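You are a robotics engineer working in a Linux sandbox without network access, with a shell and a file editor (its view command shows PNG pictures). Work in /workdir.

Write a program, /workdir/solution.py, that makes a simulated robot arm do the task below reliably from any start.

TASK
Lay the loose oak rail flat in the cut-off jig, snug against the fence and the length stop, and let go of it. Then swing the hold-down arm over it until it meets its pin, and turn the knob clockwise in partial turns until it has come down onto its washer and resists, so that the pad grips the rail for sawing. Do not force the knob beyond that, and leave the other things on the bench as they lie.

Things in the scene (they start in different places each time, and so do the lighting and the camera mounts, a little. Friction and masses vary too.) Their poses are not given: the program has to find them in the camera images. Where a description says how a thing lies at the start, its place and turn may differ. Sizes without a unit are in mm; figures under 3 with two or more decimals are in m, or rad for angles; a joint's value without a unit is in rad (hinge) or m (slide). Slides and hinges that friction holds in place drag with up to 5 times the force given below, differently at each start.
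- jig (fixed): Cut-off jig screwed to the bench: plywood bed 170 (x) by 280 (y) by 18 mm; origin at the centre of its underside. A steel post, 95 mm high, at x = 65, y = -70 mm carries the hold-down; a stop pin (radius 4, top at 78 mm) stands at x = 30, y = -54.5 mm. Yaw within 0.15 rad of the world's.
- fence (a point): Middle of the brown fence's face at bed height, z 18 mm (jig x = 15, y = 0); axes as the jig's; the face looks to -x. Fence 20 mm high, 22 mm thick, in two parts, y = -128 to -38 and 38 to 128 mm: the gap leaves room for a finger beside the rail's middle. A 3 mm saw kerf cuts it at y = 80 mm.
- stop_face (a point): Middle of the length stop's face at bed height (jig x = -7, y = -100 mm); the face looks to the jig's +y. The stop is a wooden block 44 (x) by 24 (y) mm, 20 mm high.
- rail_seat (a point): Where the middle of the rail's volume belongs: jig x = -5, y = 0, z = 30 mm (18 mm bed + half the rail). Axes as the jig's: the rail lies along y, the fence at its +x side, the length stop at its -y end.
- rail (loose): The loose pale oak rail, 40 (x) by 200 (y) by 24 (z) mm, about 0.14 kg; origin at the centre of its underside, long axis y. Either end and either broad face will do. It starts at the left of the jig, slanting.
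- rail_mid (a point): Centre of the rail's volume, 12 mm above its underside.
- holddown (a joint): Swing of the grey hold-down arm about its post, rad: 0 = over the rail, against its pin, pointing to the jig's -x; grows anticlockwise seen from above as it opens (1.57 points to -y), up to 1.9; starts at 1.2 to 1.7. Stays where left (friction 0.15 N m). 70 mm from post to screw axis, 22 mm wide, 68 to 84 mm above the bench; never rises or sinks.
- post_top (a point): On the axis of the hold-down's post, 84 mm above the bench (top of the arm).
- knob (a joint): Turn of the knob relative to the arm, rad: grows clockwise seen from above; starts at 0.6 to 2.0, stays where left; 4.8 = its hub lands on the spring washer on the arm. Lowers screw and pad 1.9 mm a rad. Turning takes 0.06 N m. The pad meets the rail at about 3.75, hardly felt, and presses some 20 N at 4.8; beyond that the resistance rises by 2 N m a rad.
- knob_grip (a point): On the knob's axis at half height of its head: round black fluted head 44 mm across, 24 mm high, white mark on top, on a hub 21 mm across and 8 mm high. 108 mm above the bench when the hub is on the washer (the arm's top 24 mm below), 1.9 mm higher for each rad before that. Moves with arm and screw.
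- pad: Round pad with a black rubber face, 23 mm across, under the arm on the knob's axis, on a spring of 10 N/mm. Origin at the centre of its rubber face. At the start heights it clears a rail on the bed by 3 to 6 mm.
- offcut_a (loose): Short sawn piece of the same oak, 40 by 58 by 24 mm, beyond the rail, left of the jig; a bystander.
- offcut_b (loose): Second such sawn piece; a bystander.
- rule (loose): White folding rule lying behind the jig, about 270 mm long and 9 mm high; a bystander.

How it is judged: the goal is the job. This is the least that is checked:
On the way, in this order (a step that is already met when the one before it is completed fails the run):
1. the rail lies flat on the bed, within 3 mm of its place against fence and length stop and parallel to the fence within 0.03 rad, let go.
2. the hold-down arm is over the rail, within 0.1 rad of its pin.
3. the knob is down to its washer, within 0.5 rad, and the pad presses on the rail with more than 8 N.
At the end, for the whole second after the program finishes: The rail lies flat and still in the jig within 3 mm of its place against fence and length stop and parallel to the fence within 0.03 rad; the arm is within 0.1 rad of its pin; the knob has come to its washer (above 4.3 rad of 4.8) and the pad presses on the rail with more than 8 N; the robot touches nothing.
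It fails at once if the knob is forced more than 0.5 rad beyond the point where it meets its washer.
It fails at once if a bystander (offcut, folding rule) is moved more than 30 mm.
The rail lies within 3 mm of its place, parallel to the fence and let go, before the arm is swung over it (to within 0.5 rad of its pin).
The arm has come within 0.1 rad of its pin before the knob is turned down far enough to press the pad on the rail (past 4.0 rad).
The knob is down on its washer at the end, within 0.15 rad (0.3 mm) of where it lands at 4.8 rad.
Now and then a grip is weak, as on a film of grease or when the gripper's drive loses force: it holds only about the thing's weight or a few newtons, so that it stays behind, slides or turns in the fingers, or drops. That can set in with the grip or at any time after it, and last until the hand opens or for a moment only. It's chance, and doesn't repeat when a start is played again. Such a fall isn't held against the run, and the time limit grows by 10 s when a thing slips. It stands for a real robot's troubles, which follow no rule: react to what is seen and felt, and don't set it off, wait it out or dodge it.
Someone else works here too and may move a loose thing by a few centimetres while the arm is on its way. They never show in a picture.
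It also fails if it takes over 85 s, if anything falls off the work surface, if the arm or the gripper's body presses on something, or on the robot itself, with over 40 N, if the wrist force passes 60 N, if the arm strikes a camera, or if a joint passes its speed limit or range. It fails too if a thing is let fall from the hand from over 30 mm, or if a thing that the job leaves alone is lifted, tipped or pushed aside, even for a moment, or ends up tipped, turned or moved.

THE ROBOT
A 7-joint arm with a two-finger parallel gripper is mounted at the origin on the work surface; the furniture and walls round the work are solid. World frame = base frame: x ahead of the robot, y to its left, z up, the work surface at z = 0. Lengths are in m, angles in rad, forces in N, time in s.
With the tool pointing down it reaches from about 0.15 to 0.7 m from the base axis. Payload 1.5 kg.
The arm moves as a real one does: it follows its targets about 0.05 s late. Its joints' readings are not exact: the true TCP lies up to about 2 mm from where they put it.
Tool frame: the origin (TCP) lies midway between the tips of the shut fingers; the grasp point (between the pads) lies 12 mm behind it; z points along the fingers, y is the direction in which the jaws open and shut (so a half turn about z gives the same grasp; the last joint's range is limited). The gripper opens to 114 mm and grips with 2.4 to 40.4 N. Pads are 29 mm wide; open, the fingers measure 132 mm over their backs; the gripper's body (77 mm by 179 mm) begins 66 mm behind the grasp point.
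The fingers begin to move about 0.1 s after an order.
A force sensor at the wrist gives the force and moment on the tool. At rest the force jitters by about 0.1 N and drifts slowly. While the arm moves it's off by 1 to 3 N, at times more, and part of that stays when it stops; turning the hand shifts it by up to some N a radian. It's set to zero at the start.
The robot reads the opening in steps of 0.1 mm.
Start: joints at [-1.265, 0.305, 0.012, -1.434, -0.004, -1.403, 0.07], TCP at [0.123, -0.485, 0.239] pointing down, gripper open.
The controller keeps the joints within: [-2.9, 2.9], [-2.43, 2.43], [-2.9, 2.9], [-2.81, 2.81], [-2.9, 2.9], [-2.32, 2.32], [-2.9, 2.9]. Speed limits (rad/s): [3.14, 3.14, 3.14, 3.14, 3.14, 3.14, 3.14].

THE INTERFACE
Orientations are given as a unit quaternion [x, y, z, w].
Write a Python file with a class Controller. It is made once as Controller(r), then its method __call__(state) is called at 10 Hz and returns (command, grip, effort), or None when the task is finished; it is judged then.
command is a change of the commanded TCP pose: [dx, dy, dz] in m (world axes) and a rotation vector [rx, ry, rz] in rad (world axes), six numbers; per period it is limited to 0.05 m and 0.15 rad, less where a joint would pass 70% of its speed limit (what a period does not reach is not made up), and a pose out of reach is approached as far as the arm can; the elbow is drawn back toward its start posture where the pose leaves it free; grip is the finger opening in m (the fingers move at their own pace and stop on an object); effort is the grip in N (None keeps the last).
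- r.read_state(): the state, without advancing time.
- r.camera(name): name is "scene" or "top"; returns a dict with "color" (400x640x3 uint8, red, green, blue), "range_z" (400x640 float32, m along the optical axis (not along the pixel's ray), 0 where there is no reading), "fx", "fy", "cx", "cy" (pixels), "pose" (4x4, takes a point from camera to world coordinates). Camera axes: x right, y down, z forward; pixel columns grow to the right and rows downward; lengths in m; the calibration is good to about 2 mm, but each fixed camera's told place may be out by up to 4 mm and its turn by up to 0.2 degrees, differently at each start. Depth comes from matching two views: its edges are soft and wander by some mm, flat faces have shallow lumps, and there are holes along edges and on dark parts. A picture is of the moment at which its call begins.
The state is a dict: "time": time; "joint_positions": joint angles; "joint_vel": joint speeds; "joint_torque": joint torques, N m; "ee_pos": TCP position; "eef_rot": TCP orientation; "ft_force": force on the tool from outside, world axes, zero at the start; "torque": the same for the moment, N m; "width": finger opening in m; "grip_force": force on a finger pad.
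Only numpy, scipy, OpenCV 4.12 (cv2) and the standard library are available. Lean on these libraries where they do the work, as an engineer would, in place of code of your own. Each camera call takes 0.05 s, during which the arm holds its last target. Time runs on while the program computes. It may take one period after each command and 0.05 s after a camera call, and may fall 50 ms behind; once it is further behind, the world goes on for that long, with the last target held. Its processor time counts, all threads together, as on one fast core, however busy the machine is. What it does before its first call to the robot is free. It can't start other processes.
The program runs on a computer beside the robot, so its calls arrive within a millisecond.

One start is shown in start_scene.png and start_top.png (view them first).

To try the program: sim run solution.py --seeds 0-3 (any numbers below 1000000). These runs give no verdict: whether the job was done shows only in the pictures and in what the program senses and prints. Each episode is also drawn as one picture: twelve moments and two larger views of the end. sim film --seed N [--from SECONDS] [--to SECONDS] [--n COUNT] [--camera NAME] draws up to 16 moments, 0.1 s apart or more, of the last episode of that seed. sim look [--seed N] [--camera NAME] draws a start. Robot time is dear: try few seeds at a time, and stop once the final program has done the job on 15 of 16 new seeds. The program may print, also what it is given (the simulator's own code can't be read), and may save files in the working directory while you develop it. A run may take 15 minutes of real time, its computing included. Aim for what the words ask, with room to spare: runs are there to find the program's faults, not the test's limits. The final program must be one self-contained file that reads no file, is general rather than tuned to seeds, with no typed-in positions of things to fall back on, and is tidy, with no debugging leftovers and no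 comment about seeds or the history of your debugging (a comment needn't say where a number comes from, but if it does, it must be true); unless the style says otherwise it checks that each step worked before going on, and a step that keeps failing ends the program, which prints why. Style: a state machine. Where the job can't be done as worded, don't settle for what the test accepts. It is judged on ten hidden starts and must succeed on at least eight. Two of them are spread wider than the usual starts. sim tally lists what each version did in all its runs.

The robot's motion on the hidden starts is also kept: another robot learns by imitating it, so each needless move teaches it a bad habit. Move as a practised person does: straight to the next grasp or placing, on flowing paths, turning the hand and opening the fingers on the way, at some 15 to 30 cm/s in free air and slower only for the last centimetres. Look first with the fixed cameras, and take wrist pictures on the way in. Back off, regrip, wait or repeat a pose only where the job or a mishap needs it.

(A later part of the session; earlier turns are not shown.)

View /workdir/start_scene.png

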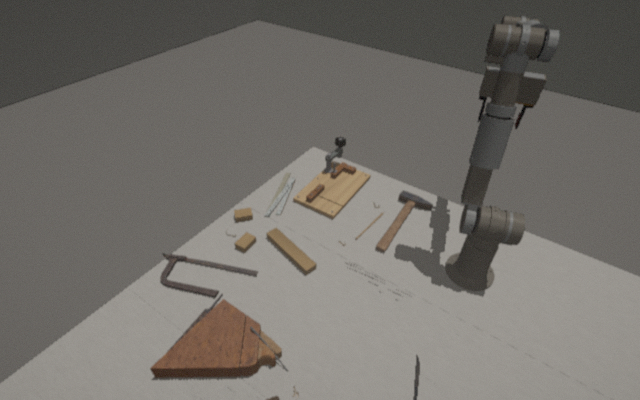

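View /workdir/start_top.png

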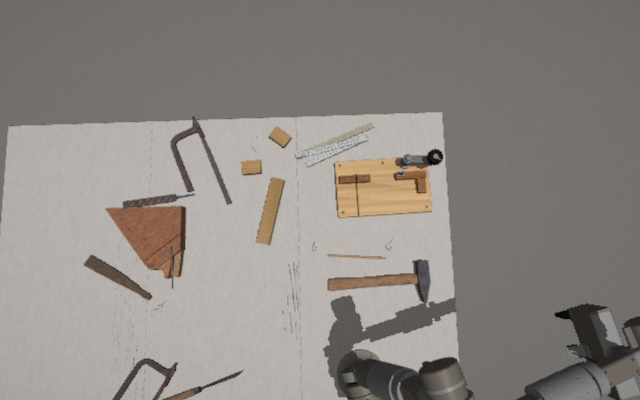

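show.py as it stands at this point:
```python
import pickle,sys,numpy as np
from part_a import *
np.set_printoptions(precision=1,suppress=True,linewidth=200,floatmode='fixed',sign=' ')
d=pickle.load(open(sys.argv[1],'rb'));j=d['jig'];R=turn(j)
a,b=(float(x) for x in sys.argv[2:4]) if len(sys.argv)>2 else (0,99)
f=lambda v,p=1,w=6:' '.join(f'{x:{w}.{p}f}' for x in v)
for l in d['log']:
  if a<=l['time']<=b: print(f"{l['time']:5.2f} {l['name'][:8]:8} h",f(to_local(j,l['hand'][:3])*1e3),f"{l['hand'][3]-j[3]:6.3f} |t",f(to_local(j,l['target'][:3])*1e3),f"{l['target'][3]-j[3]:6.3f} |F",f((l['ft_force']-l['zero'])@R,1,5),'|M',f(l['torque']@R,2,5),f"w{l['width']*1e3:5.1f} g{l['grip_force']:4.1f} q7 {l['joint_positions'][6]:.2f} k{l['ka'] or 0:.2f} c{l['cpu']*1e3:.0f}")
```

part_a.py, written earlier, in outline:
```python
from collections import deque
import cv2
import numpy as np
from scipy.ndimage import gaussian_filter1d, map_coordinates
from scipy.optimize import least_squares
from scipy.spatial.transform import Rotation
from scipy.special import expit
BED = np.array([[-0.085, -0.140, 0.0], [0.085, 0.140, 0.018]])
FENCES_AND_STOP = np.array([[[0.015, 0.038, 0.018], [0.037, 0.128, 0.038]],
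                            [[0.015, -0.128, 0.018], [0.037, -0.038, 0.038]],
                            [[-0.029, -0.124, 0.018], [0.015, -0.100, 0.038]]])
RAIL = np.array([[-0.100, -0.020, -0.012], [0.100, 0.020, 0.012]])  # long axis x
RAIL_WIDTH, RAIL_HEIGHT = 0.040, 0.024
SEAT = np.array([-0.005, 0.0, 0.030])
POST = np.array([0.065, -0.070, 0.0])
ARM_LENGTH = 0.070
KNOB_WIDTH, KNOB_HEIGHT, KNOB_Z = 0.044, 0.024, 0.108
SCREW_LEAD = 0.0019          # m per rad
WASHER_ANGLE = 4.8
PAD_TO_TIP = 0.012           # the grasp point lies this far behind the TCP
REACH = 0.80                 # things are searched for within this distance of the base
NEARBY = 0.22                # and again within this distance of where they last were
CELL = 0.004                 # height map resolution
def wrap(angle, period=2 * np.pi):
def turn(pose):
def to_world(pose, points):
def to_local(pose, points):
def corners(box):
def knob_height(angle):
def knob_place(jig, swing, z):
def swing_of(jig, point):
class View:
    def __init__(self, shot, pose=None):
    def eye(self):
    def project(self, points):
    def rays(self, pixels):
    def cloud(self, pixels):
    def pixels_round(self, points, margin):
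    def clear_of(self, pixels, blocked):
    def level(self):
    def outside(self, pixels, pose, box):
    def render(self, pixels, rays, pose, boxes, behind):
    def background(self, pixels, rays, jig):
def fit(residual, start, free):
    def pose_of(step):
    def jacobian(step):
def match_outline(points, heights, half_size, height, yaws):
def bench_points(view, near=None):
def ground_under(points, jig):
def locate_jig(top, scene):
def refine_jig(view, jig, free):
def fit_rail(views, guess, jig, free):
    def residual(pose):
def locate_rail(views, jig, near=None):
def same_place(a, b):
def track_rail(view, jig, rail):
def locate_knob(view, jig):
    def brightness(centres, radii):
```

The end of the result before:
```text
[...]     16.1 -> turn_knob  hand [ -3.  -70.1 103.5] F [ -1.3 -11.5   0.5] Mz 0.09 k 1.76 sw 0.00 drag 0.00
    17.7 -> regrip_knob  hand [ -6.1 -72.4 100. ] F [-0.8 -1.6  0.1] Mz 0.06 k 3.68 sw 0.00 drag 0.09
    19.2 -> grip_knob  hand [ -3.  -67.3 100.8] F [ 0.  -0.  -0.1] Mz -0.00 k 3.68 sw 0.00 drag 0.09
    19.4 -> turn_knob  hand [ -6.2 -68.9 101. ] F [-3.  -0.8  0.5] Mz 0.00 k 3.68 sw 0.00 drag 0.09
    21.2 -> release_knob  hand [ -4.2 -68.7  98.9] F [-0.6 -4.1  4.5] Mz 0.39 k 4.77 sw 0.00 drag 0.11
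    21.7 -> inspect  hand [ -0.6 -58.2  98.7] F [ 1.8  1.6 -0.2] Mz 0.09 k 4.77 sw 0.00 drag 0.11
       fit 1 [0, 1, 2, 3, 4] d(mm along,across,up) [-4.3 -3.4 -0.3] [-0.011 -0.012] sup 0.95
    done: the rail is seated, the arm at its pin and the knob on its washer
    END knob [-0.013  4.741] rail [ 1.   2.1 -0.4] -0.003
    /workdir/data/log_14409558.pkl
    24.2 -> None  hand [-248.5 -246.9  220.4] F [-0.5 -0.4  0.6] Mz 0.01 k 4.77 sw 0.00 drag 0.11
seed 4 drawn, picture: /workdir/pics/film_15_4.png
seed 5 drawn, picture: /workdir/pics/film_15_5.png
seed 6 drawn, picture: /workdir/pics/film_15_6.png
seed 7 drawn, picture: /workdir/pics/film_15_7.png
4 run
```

```bash
cd /workdir; python3 -c "
import cv2,glob,numpy as np
f=sorted(glob.glob('pics/end_*'));print(f);I=[cv2.imread(x) for x in f]
cv2.imwrite('pics/a.png',np.vstack([np.hstack(I[:2]),np.hstack(I[2:])]))"; python3 show.py data/log_14409558.pkl 7.2 9.3 | cut -c1-165;python3 show.py data/log_14409558.pkl 20.5 22.3 | cut -c1-165
```

View /workdir/pics/a.png

```text
['pics/end_14419488.png', 'pics/end_14421461.png', 'pics/end_14423015.png', 'pics/end_14424200.png']
 7.22 carry_ra h  -18.3   12.3   31.7 -1.578 |t  -15.3    9.3   25.8 -1.571 |F   0.3  -0.7  -0.2 |M -0.01 -0.00  0.01 w 40.0 g34.8 q7 1.57 k1.65 c0
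 7.32 seat_rai h  -16.1   10.7   27.4 -1.576 |t  -12.8    7.1   25.1 -1.571 |F   0.3  -0.3   0.1 |M  0.00  0.00  0.01 w 40.0 g34.8 q7 1.56 k1.65 c0
 7.42 seat_rai h  -14.5    8.9   25.3 -1.575 |t  -10.3    4.8   24.1 -1.571 |F  -0.3  -0.6  -0.5 |M  0.02  0.02 -0.01 w 40.0 g34.8 q7 1.56 k1.65 c0
 7.52 seat_rai h  -11.8    6.7   24.9 -1.574 |t   -7.8    2.5   23.2 -1.571 |F  -0.1  -0.7  -0.1 |M  0.01  0.01  0.00 w 40.0 g34.8 q7 1.56 k1.65 c0
 7.62 seat_rai h   -8.8    4.4   24.0 -1.574 |t   -5.3    0.4   22.4 -1.571 |F   0.5  -0.2  -0.2 |M -0.01 -0.02 -0.00 w 40.0 g34.8 q7 1.56 k1.65 c0
 7.72 seat_rai h   -6.3    2.0   23.1 -1.575 |t   -2.8   -1.9   21.7 -1.571 |F   0.4  -0.5   0.4 |M  0.17  0.04 -0.01 w 40.0 g34.8 q7 1.55 k1.65 c0
 7.82 seat_rai h   -5.1    1.9   23.0 -1.567 |t   -0.3   -3.5   22.5 -1.571 |F  -1.6   0.8   4.0 |M  0.07  0.40  0.02 w 40.0 g34.8 q7 1.55 k1.65 c0
 7.92 seat_rai h   -4.9    1.8   23.0 -1.565 |t    0.3   -3.8   23.5 -1.571 |F  -6.8   3.4   7.4 |M  0.64  1.09 -0.00 w 40.0 g34.8 q7 1.54 k1.65 c0
 8.02 seat_rai h   -5.0    1.8   23.1 -1.565 |t   -1.5   -6.3   24.5 -1.571 |F  -7.3   3.7   5.8 |M  0.67  1.21 -0.01 w 40.0 g34.8 q7 1.54 k1.65 c0
 8.12 seat_rai h   -5.0    1.8   23.1 -1.565 |t   -3.3   -8.7   25.5 -1.571 |F  -7.1   5.2   6.4 |M  0.87  1.22 -0.00 w 40.0 g34.8 q7 1.54 k1.65 c0
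 8.22 seat_rai h   -5.0    0.9   23.0 -1.576 |t   -4.1  -11.2   25.6 -1.571 |F  -5.1   3.6   2.3 |M  0.51  1.03 -0.31 w 39.9 g26.3 q7 1.55 k1.65 c0
 8.32 seat_rai h   -5.0   -2.7   22.7 -1.575 |t   -4.3  -13.7   26.0 -1.571 |F  -3.9   3.3   2.8 |M  0.48  0.69 -0.20 w 39.9 g35.0 q7 1.55 k1.65 c0
 8.42 seat_rai h   -5.0   -2.7   22.8 -1.575 |t   -4.4  -15.0   26.7 -1.571 |F  -3.6   7.3   3.9 |M  0.98  0.71 -0.15 w 39.9 g35.0 q7 1.54 k1.65 c0
 8.52 seat_rai h   -5.0   -2.6   23.0 -1.575 |t   -5.8  -10.3   27.8 -1.571 |F  -3.9   7.9   3.6 |M  1.15  0.75 -0.19 w 39.9 g35.0 q7 1.54 k1.65 c0
 8.62 seat_rai h   -5.0   -2.6   23.4 -1.575 |t   -5.3   -7.7   26.3 -1.571 |F  -1.3   5.3  -0.4 |M  1.13  0.30 -0.17 w 39.9 g35.0 q7 1.54 k1.65 c1
 8.72 seat_rai h   -5.0   -2.6   23.3 -1.575 |t   -5.3   -7.7   26.3 -1.571 |F  -0.8   3.5  -0.9 |M  0.83  0.19 -0.10 w 39.9 g35.0 q7 1.55 k1.65 c0
 8.82 seat_rai h   -5.0   -2.7   23.2 -1.575 |t   -5.3   -7.7   26.3 -1.571 |F  -0.9   4.2  -0.7 |M  0.95  0.21 -0.13 w 39.9 g35.0 q7 1.55 k1.65 c0
 8.92 reach_kn h   -2.4   -9.8   25.3 -1.569 |t   -5.3   -7.7   29.7 -1.571 |F   0.4  -1.3   1.3 |M -0.01  0.00 -0.01 w 46.8 g 0.0 q7 1.54 k1.65 c2
 9.02 reach_kn h   -3.6  -11.9   27.8 -1.581 |t   -5.3   -7.7   39.9 -1.571 |F   0.2   0.2   1.2 |M  0.07 -0.00  0.02 w 57.6 g 0.0 q7 1.55 k1.65 c0
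 9.12 reach_kn h   -6.5  -10.3   33.7 -1.576 |t   -5.3   -7.7   56.7 -1.568 |F   0.6  -1.0  -0.3 |M -0.04 -0.00 -0.02 w 63.2 g 0.0 q7 1.55 k1.65 c0
 9.22 reach_kn h   -9.1   -8.6   47.3 -1.575 |t   -5.3   -7.7   72.2 -1.528 |F   0.3  -0.9  -0.4 |M -0.00  0.03 -0.02 w 64.0 g 0.0 q7 1.55 k1.65 c0
20.57 turn_kno h   -4.5  -68.6   99.1 -2.017 |t   -5.2  -68.8   97.0 -2.045 |F  -0.2  -3.8   2.4 |M -0.52  0.25  0.11 w 43.7 g30.0 q7 1.83 k4.66 c0
20.67 turn_kno h   -4.4  -68.6   99.0 -2.039 |t   -5.2  -69.2   97.6 -2.065 |F  -0.1  -3.7   3.1 |M -0.60  0.24  0.10 w 43.7 g30.0 q7 1.85 k4.68 c0
20.77 turn_kno h   -4.3  -68.6   99.0 -2.061 |t   -5.3  -69.6   98.2 -2.085 |F  -0.2  -3.8   3.4 |M -0.59  0.24  0.11 w 43.7 g30.0 q7 1.87 k4.70 c0
20.87 turn_kno h   -4.3  -68.6   99.0 -2.082 |t   -5.3  -69.9   98.9 -2.105 |F  -0.3  -3.6   3.4 |M -0.59  0.19  0.11 w 43.7 g30.0 q7 1.89 k4.72 c0
20.97 turn_kno h   -4.2  -68.6   98.9 -2.102 |t   -5.4  -70.1   99.6 -2.125 |F  -0.4  -3.4   3.9 |M -0.61  0.19  0.11 w 43.7 g30.0 q7 1.91 k4.74 c0
21.07 turn_kno h   -4.2  -68.7   98.9 -2.121 |t   -5.5  -70.6  100.4 -2.145 |F  -0.4  -4.2   3.9 |M -0.68  0.19  0.12 w 43.7 g30.0 q7 1.93 k4.76 c0
21.17 release_ h   -4.2  -68.7   98.9 -2.133 |t   -5.5  -70.6  100.4 -2.127 |F  -0.6  -4.1   4.5 |M -0.70  0.20  0.39 w 43.7 g30.0 q7 1.95 k4.77 c0
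21.27 release_ h   -4.1  -68.7   98.9 -2.134 |t   -5.5  -70.6  100.4 -2.121 |F  -1.0  -4.7   3.5 |M -0.80  0.21  0.40 w 43.7 g30.0 q7 1.95 k4.77 c0
21.37 release_ h   -4.1  -68.7   98.9 -2.131 |t   -5.5  -70.6  100.4 -2.118 |F  -1.0  -4.9   0.7 |M -0.90  0.22  0.24 w 43.7 g30.0 q7 1.95 k4.77 c0
21.47 release_ h   -4.1  -68.6   99.0 -2.129 |t   -5.5  -70.6  100.4 -2.118 |F  -1.1  -5.0  -0.3 |M -0.94  0.21  0.15 w 43.7 g30.0 q7 1.95 k4.77 c0
21.57 release_ h   -4.1  -68.6   99.0 -2.127 |t   -5.5  -70.6  100.4 -2.118 |F  -0.9  -5.1  -1.1 |M -0.95  0.22  0.06 w 43.7 g30.0 q7 1.95 k4.77 c0
21.67 inspect  h   -0.6  -58.2   98.7 -2.122 |t   -5.5  -70.6  103.2 -2.118 |F   1.8   1.6  -0.2 |M  0.14 -0.13  0.09 w 50.6 g 0.0 q7 1.96 k4.77 c0
21.77 inspect  h   -1.8  -56.5  100.2 -2.117 |t   -5.5  -70.6  111.2 -2.118 |F   0.1  -0.8  -0.1 |M -0.08 -0.00  0.00 w 60.8 g 0.0 q7 1.96 k4.77 c0
21.87 inspect  h   -5.2  -62.4  105.0 -2.120 |t   -5.5  -70.6  124.6 -2.118 |F  -0.2  -0.0  -0.2 |M -0.01 -0.00  0.00 w 63.6 g 0.0 q7 1.96 k4.77 c0
21.97 inspect  h   -7.2  -66.0  116.3 -2.124 |t   -5.5  -70.6  137.0 -2.118 |F  -1.3   0.2  -0.1 |M -0.00  0.02  0.01 w 64.0 g 0.0 q7 1.96 k4.77 c0
22.07 inspect  h   -4.1  -66.6  131.0 -2.123 |t   -5.5  -70.6  146.1 -2.118 |F  -0.8  -0.6   0.7 |M -0.01 -0.01  0.01 w 64.0 g 0.0 q7 1.97 k4.77 c0
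22.17 inspect  h   -3.7  -67.0  142.6 -2.123 |t   -5.5  -70.6  152.8 -2.118 |F  -0.9   0.1   1.1 |M  0.00  0.01 -0.00 w 64.0 g 0.0 q7 1.97 k4.77 c0
22.27 inspect  h   -4.0  -67.2  150.4 -2.122 |t   -5.5  -70.6  157.7 -2.118 |F  -0.5  -0.9   0.1 |M -0.01  0.00  0.00 w 64.0 g 0.0 q7 1.97 k4.77 c0
```

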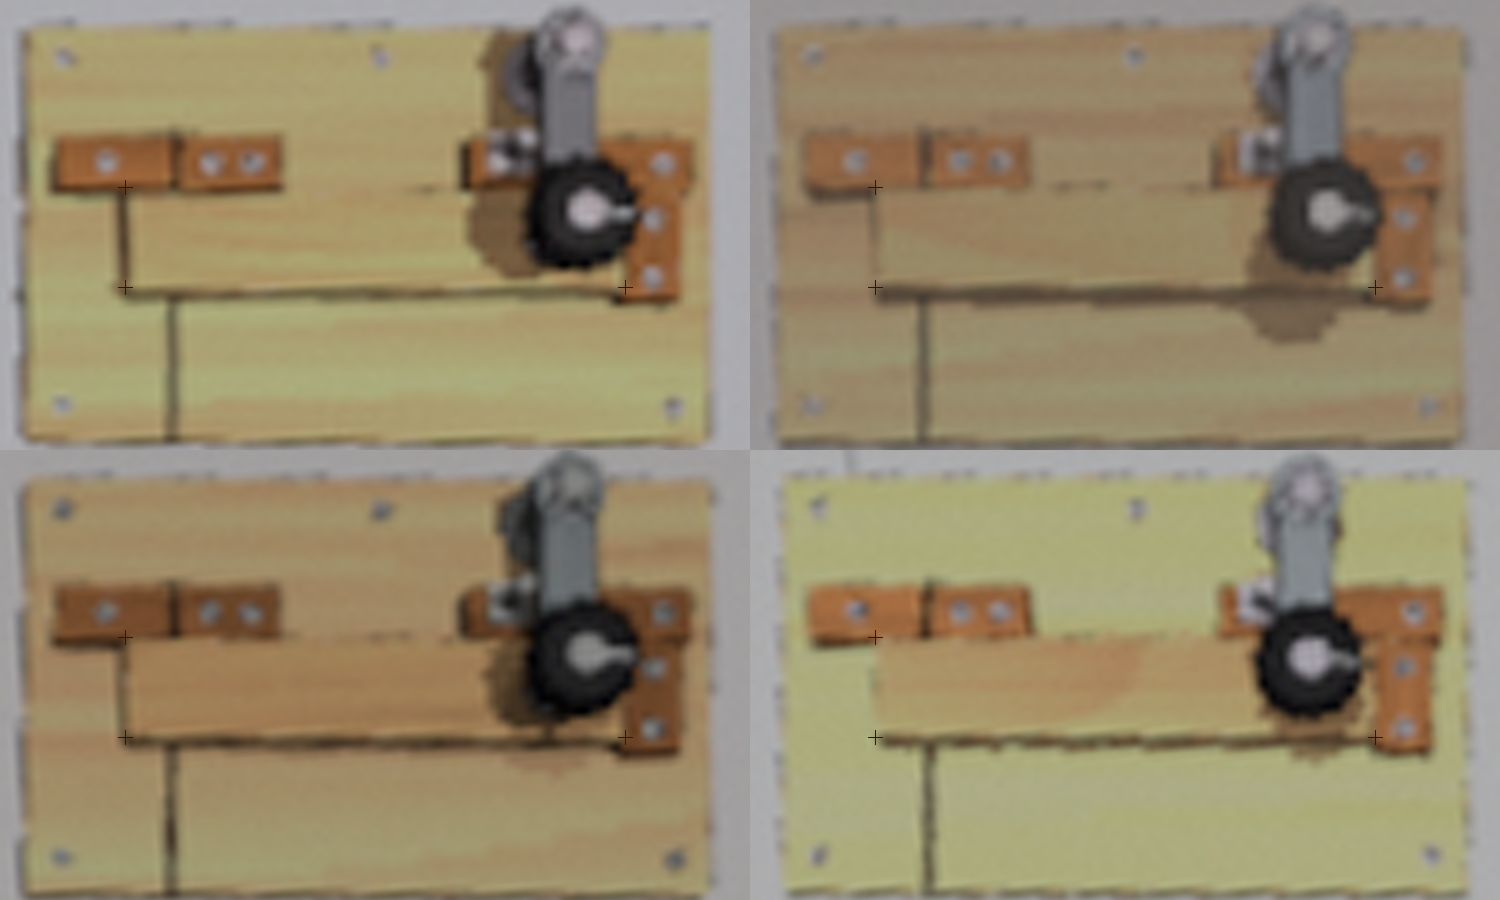

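```bash
cd /workdir; cat > t3.py <<'E'
import pickle,glob,part_a
from part_a import *
np.set_printoptions(precision=1,suppress=True,linewidth=150)
D=[pickle.load(open(f,'rb')) for f in sorted(glob.glob('data/log_144*'))]
def mk(fat,soft):
    def render(self, pixels, rays, pose, boxes, behind):
        eye = to_local(pose, self.eye)
        inverse = 1.0 / (turn(pose).T @ rays.T + 1e-12)
        for box in boxes:
            low, high = (box - eye)[:, :, None] * inverse
            entry = np.minimum(np.minimum(low, high).max(0), behind)
            behind = behind + expit((fat-self.outside(pixels, pose, box)) / soft) * (entry - behind)
        return behind
    return render
for fat,soft in[(0,.7),(.5,.7),(1,.7),(0,.4),(.5,.4),(0,1.1),(-.5,.7)]:
  View.render=mk(fat,soft);out={'scene':[],'top':[]}
  for d in D:
    j=d['jig'];seat=np.r_[to_world(j,SEAT),j[3]+np.pi/2,0]
    for n,st,c in d['shots']:
      if st['time']>10:
        r,s=fit_rail([View(c,d['cams'][n])],seat,j,[0,1,2,3,4]);out[n].append(np.r_[(to_local(j,r[:3])-SEAT)*1e3,(r-seat)[3:]*1e3,s*100])
  print(fat,soft,*[f'{n} {np.mean(o,0)} sd {np.std(o,0)}' for n,o in out.items()],sep='\n   ')
View.render=mk(0,.7)
I=[]
for d in D:
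    j=d['jig'];seat=np.r_[to_world(j,SEAT),j[3]+np.pi/2,0]
    n,st,c=[s for s in d['shots'] if s[1]['time']>10][0];v=View(c,d['cams'][n]);u0,v0=v.project(seat[:3]).astype(int)
    px=np.mgrid[v0-35:v0+35,u0-45:u0+45].reshape(2,-1).T[:,::-1];ry=v.rays(px)
    e=(v.render(px,ry,seat,[RAIL],v.background(px,ry,j))-v.depth[px[:,1],px[:,0]]).reshape(70,90)
    im=cv2.resize(c['color'][v0-35:v0+35,u0-45:u0+45,::-1],None,fx=5,fy=5,interpolation=cv2.INTER_CUBIC)
    for p,b in((seat,RAIL),(j,BED)):
      cv2.polylines(im,[cv2.convexHull(((v.project(to_world(p,corners(b)))-[u0-45,v0-35]+.5)*5-.5).round().astype(np.int32))],True,(255,0,0))
    I.append(np.vstack([im,cv2.resize(cv2.applyColorMap(np.clip(128+e*8e3,0,255).astype(np.uint8),cv2.COLORMAP_TURBO),None,fx=5,fy=5,interpolation=0)]))
cv2.imwrite('pics/a.png',np.hstack(I))
E
python3 t3.py
```

View /workdir/pics/a.png

```text
0
   0.7
   scene [-1.8  3.2  0.5 -7.6  2.2 95.9] sd [ 1.1  1.   0.8 11.  12.6  2.3]
   top [-0.1  3.  -0.5 -3.2  0.3 97.4] sd [ 0.9  1.4  0.6 14.7 15.7  1.1]
0.5
   0.7
   scene [-2.   3.  -0.  -6.6  0.8 95.8] sd [ 1.2  1.   0.8 10.4 11.8  2.6]
   top [-0.3  1.9 -1.1 -0.8 -3.  96.9] sd [ 0.8  1.5  0.6 15.6 15.5  1.1]
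1
   0.7
   scene [-2.2  2.9 -0.5 -6.5 -0.6 95.1] sd [ 1.2  1.   0.8 10.  11.1  2.7]
   top [-0.5  1.5 -1.7  0.4 -5.8 95.9] sd [ 0.8  1.9  0.6 16.4 13.3  1.3]
0
   0.4
   scene [-1.5  2.9  0.1 -6.8  1.2 96.2] sd [ 1.1  0.9  0.7 11.  12.4  2.2]
   top [ 0.1  2.1 -1.1 -2.6 -0.5 97. ] sd [ 0.8  1.3  0.6 14.1 15.4  1.2]
0.5
   0.4
   scene [-1.8  2.8 -0.3 -6.   0.2 95.7] sd [ 1.1  1.   0.7 10.5 11.6  2.6]
   top [-0.2  1.5 -1.5 -0.2 -3.5 96.3] sd [ 0.8  1.3  0.6 15.6 15.7  1.2]
0
   1.1
   scene [-2.4  4.   1.2 -8.9  3.4 95. ] sd [ 1.2  1.1  0.9 11.  12.7  1.8]
   top [-0.5  3.1  0.3 -4.8 -1.6 97.5] sd [ 0.9  1.8  0.6 15.3 16.   0.9]
-0.5
   0.7
   scene [ -1.7   3.5   1.1 -10.5   4.1  94.9] sd [ 1.1  1.   0.9 12.1 12.9  1.4]
   top [-0.   3.8  0.2 -5.7  1.2 97.9] sd [ 0.9  1.6  0.6 15.  14.8  0.8]
```

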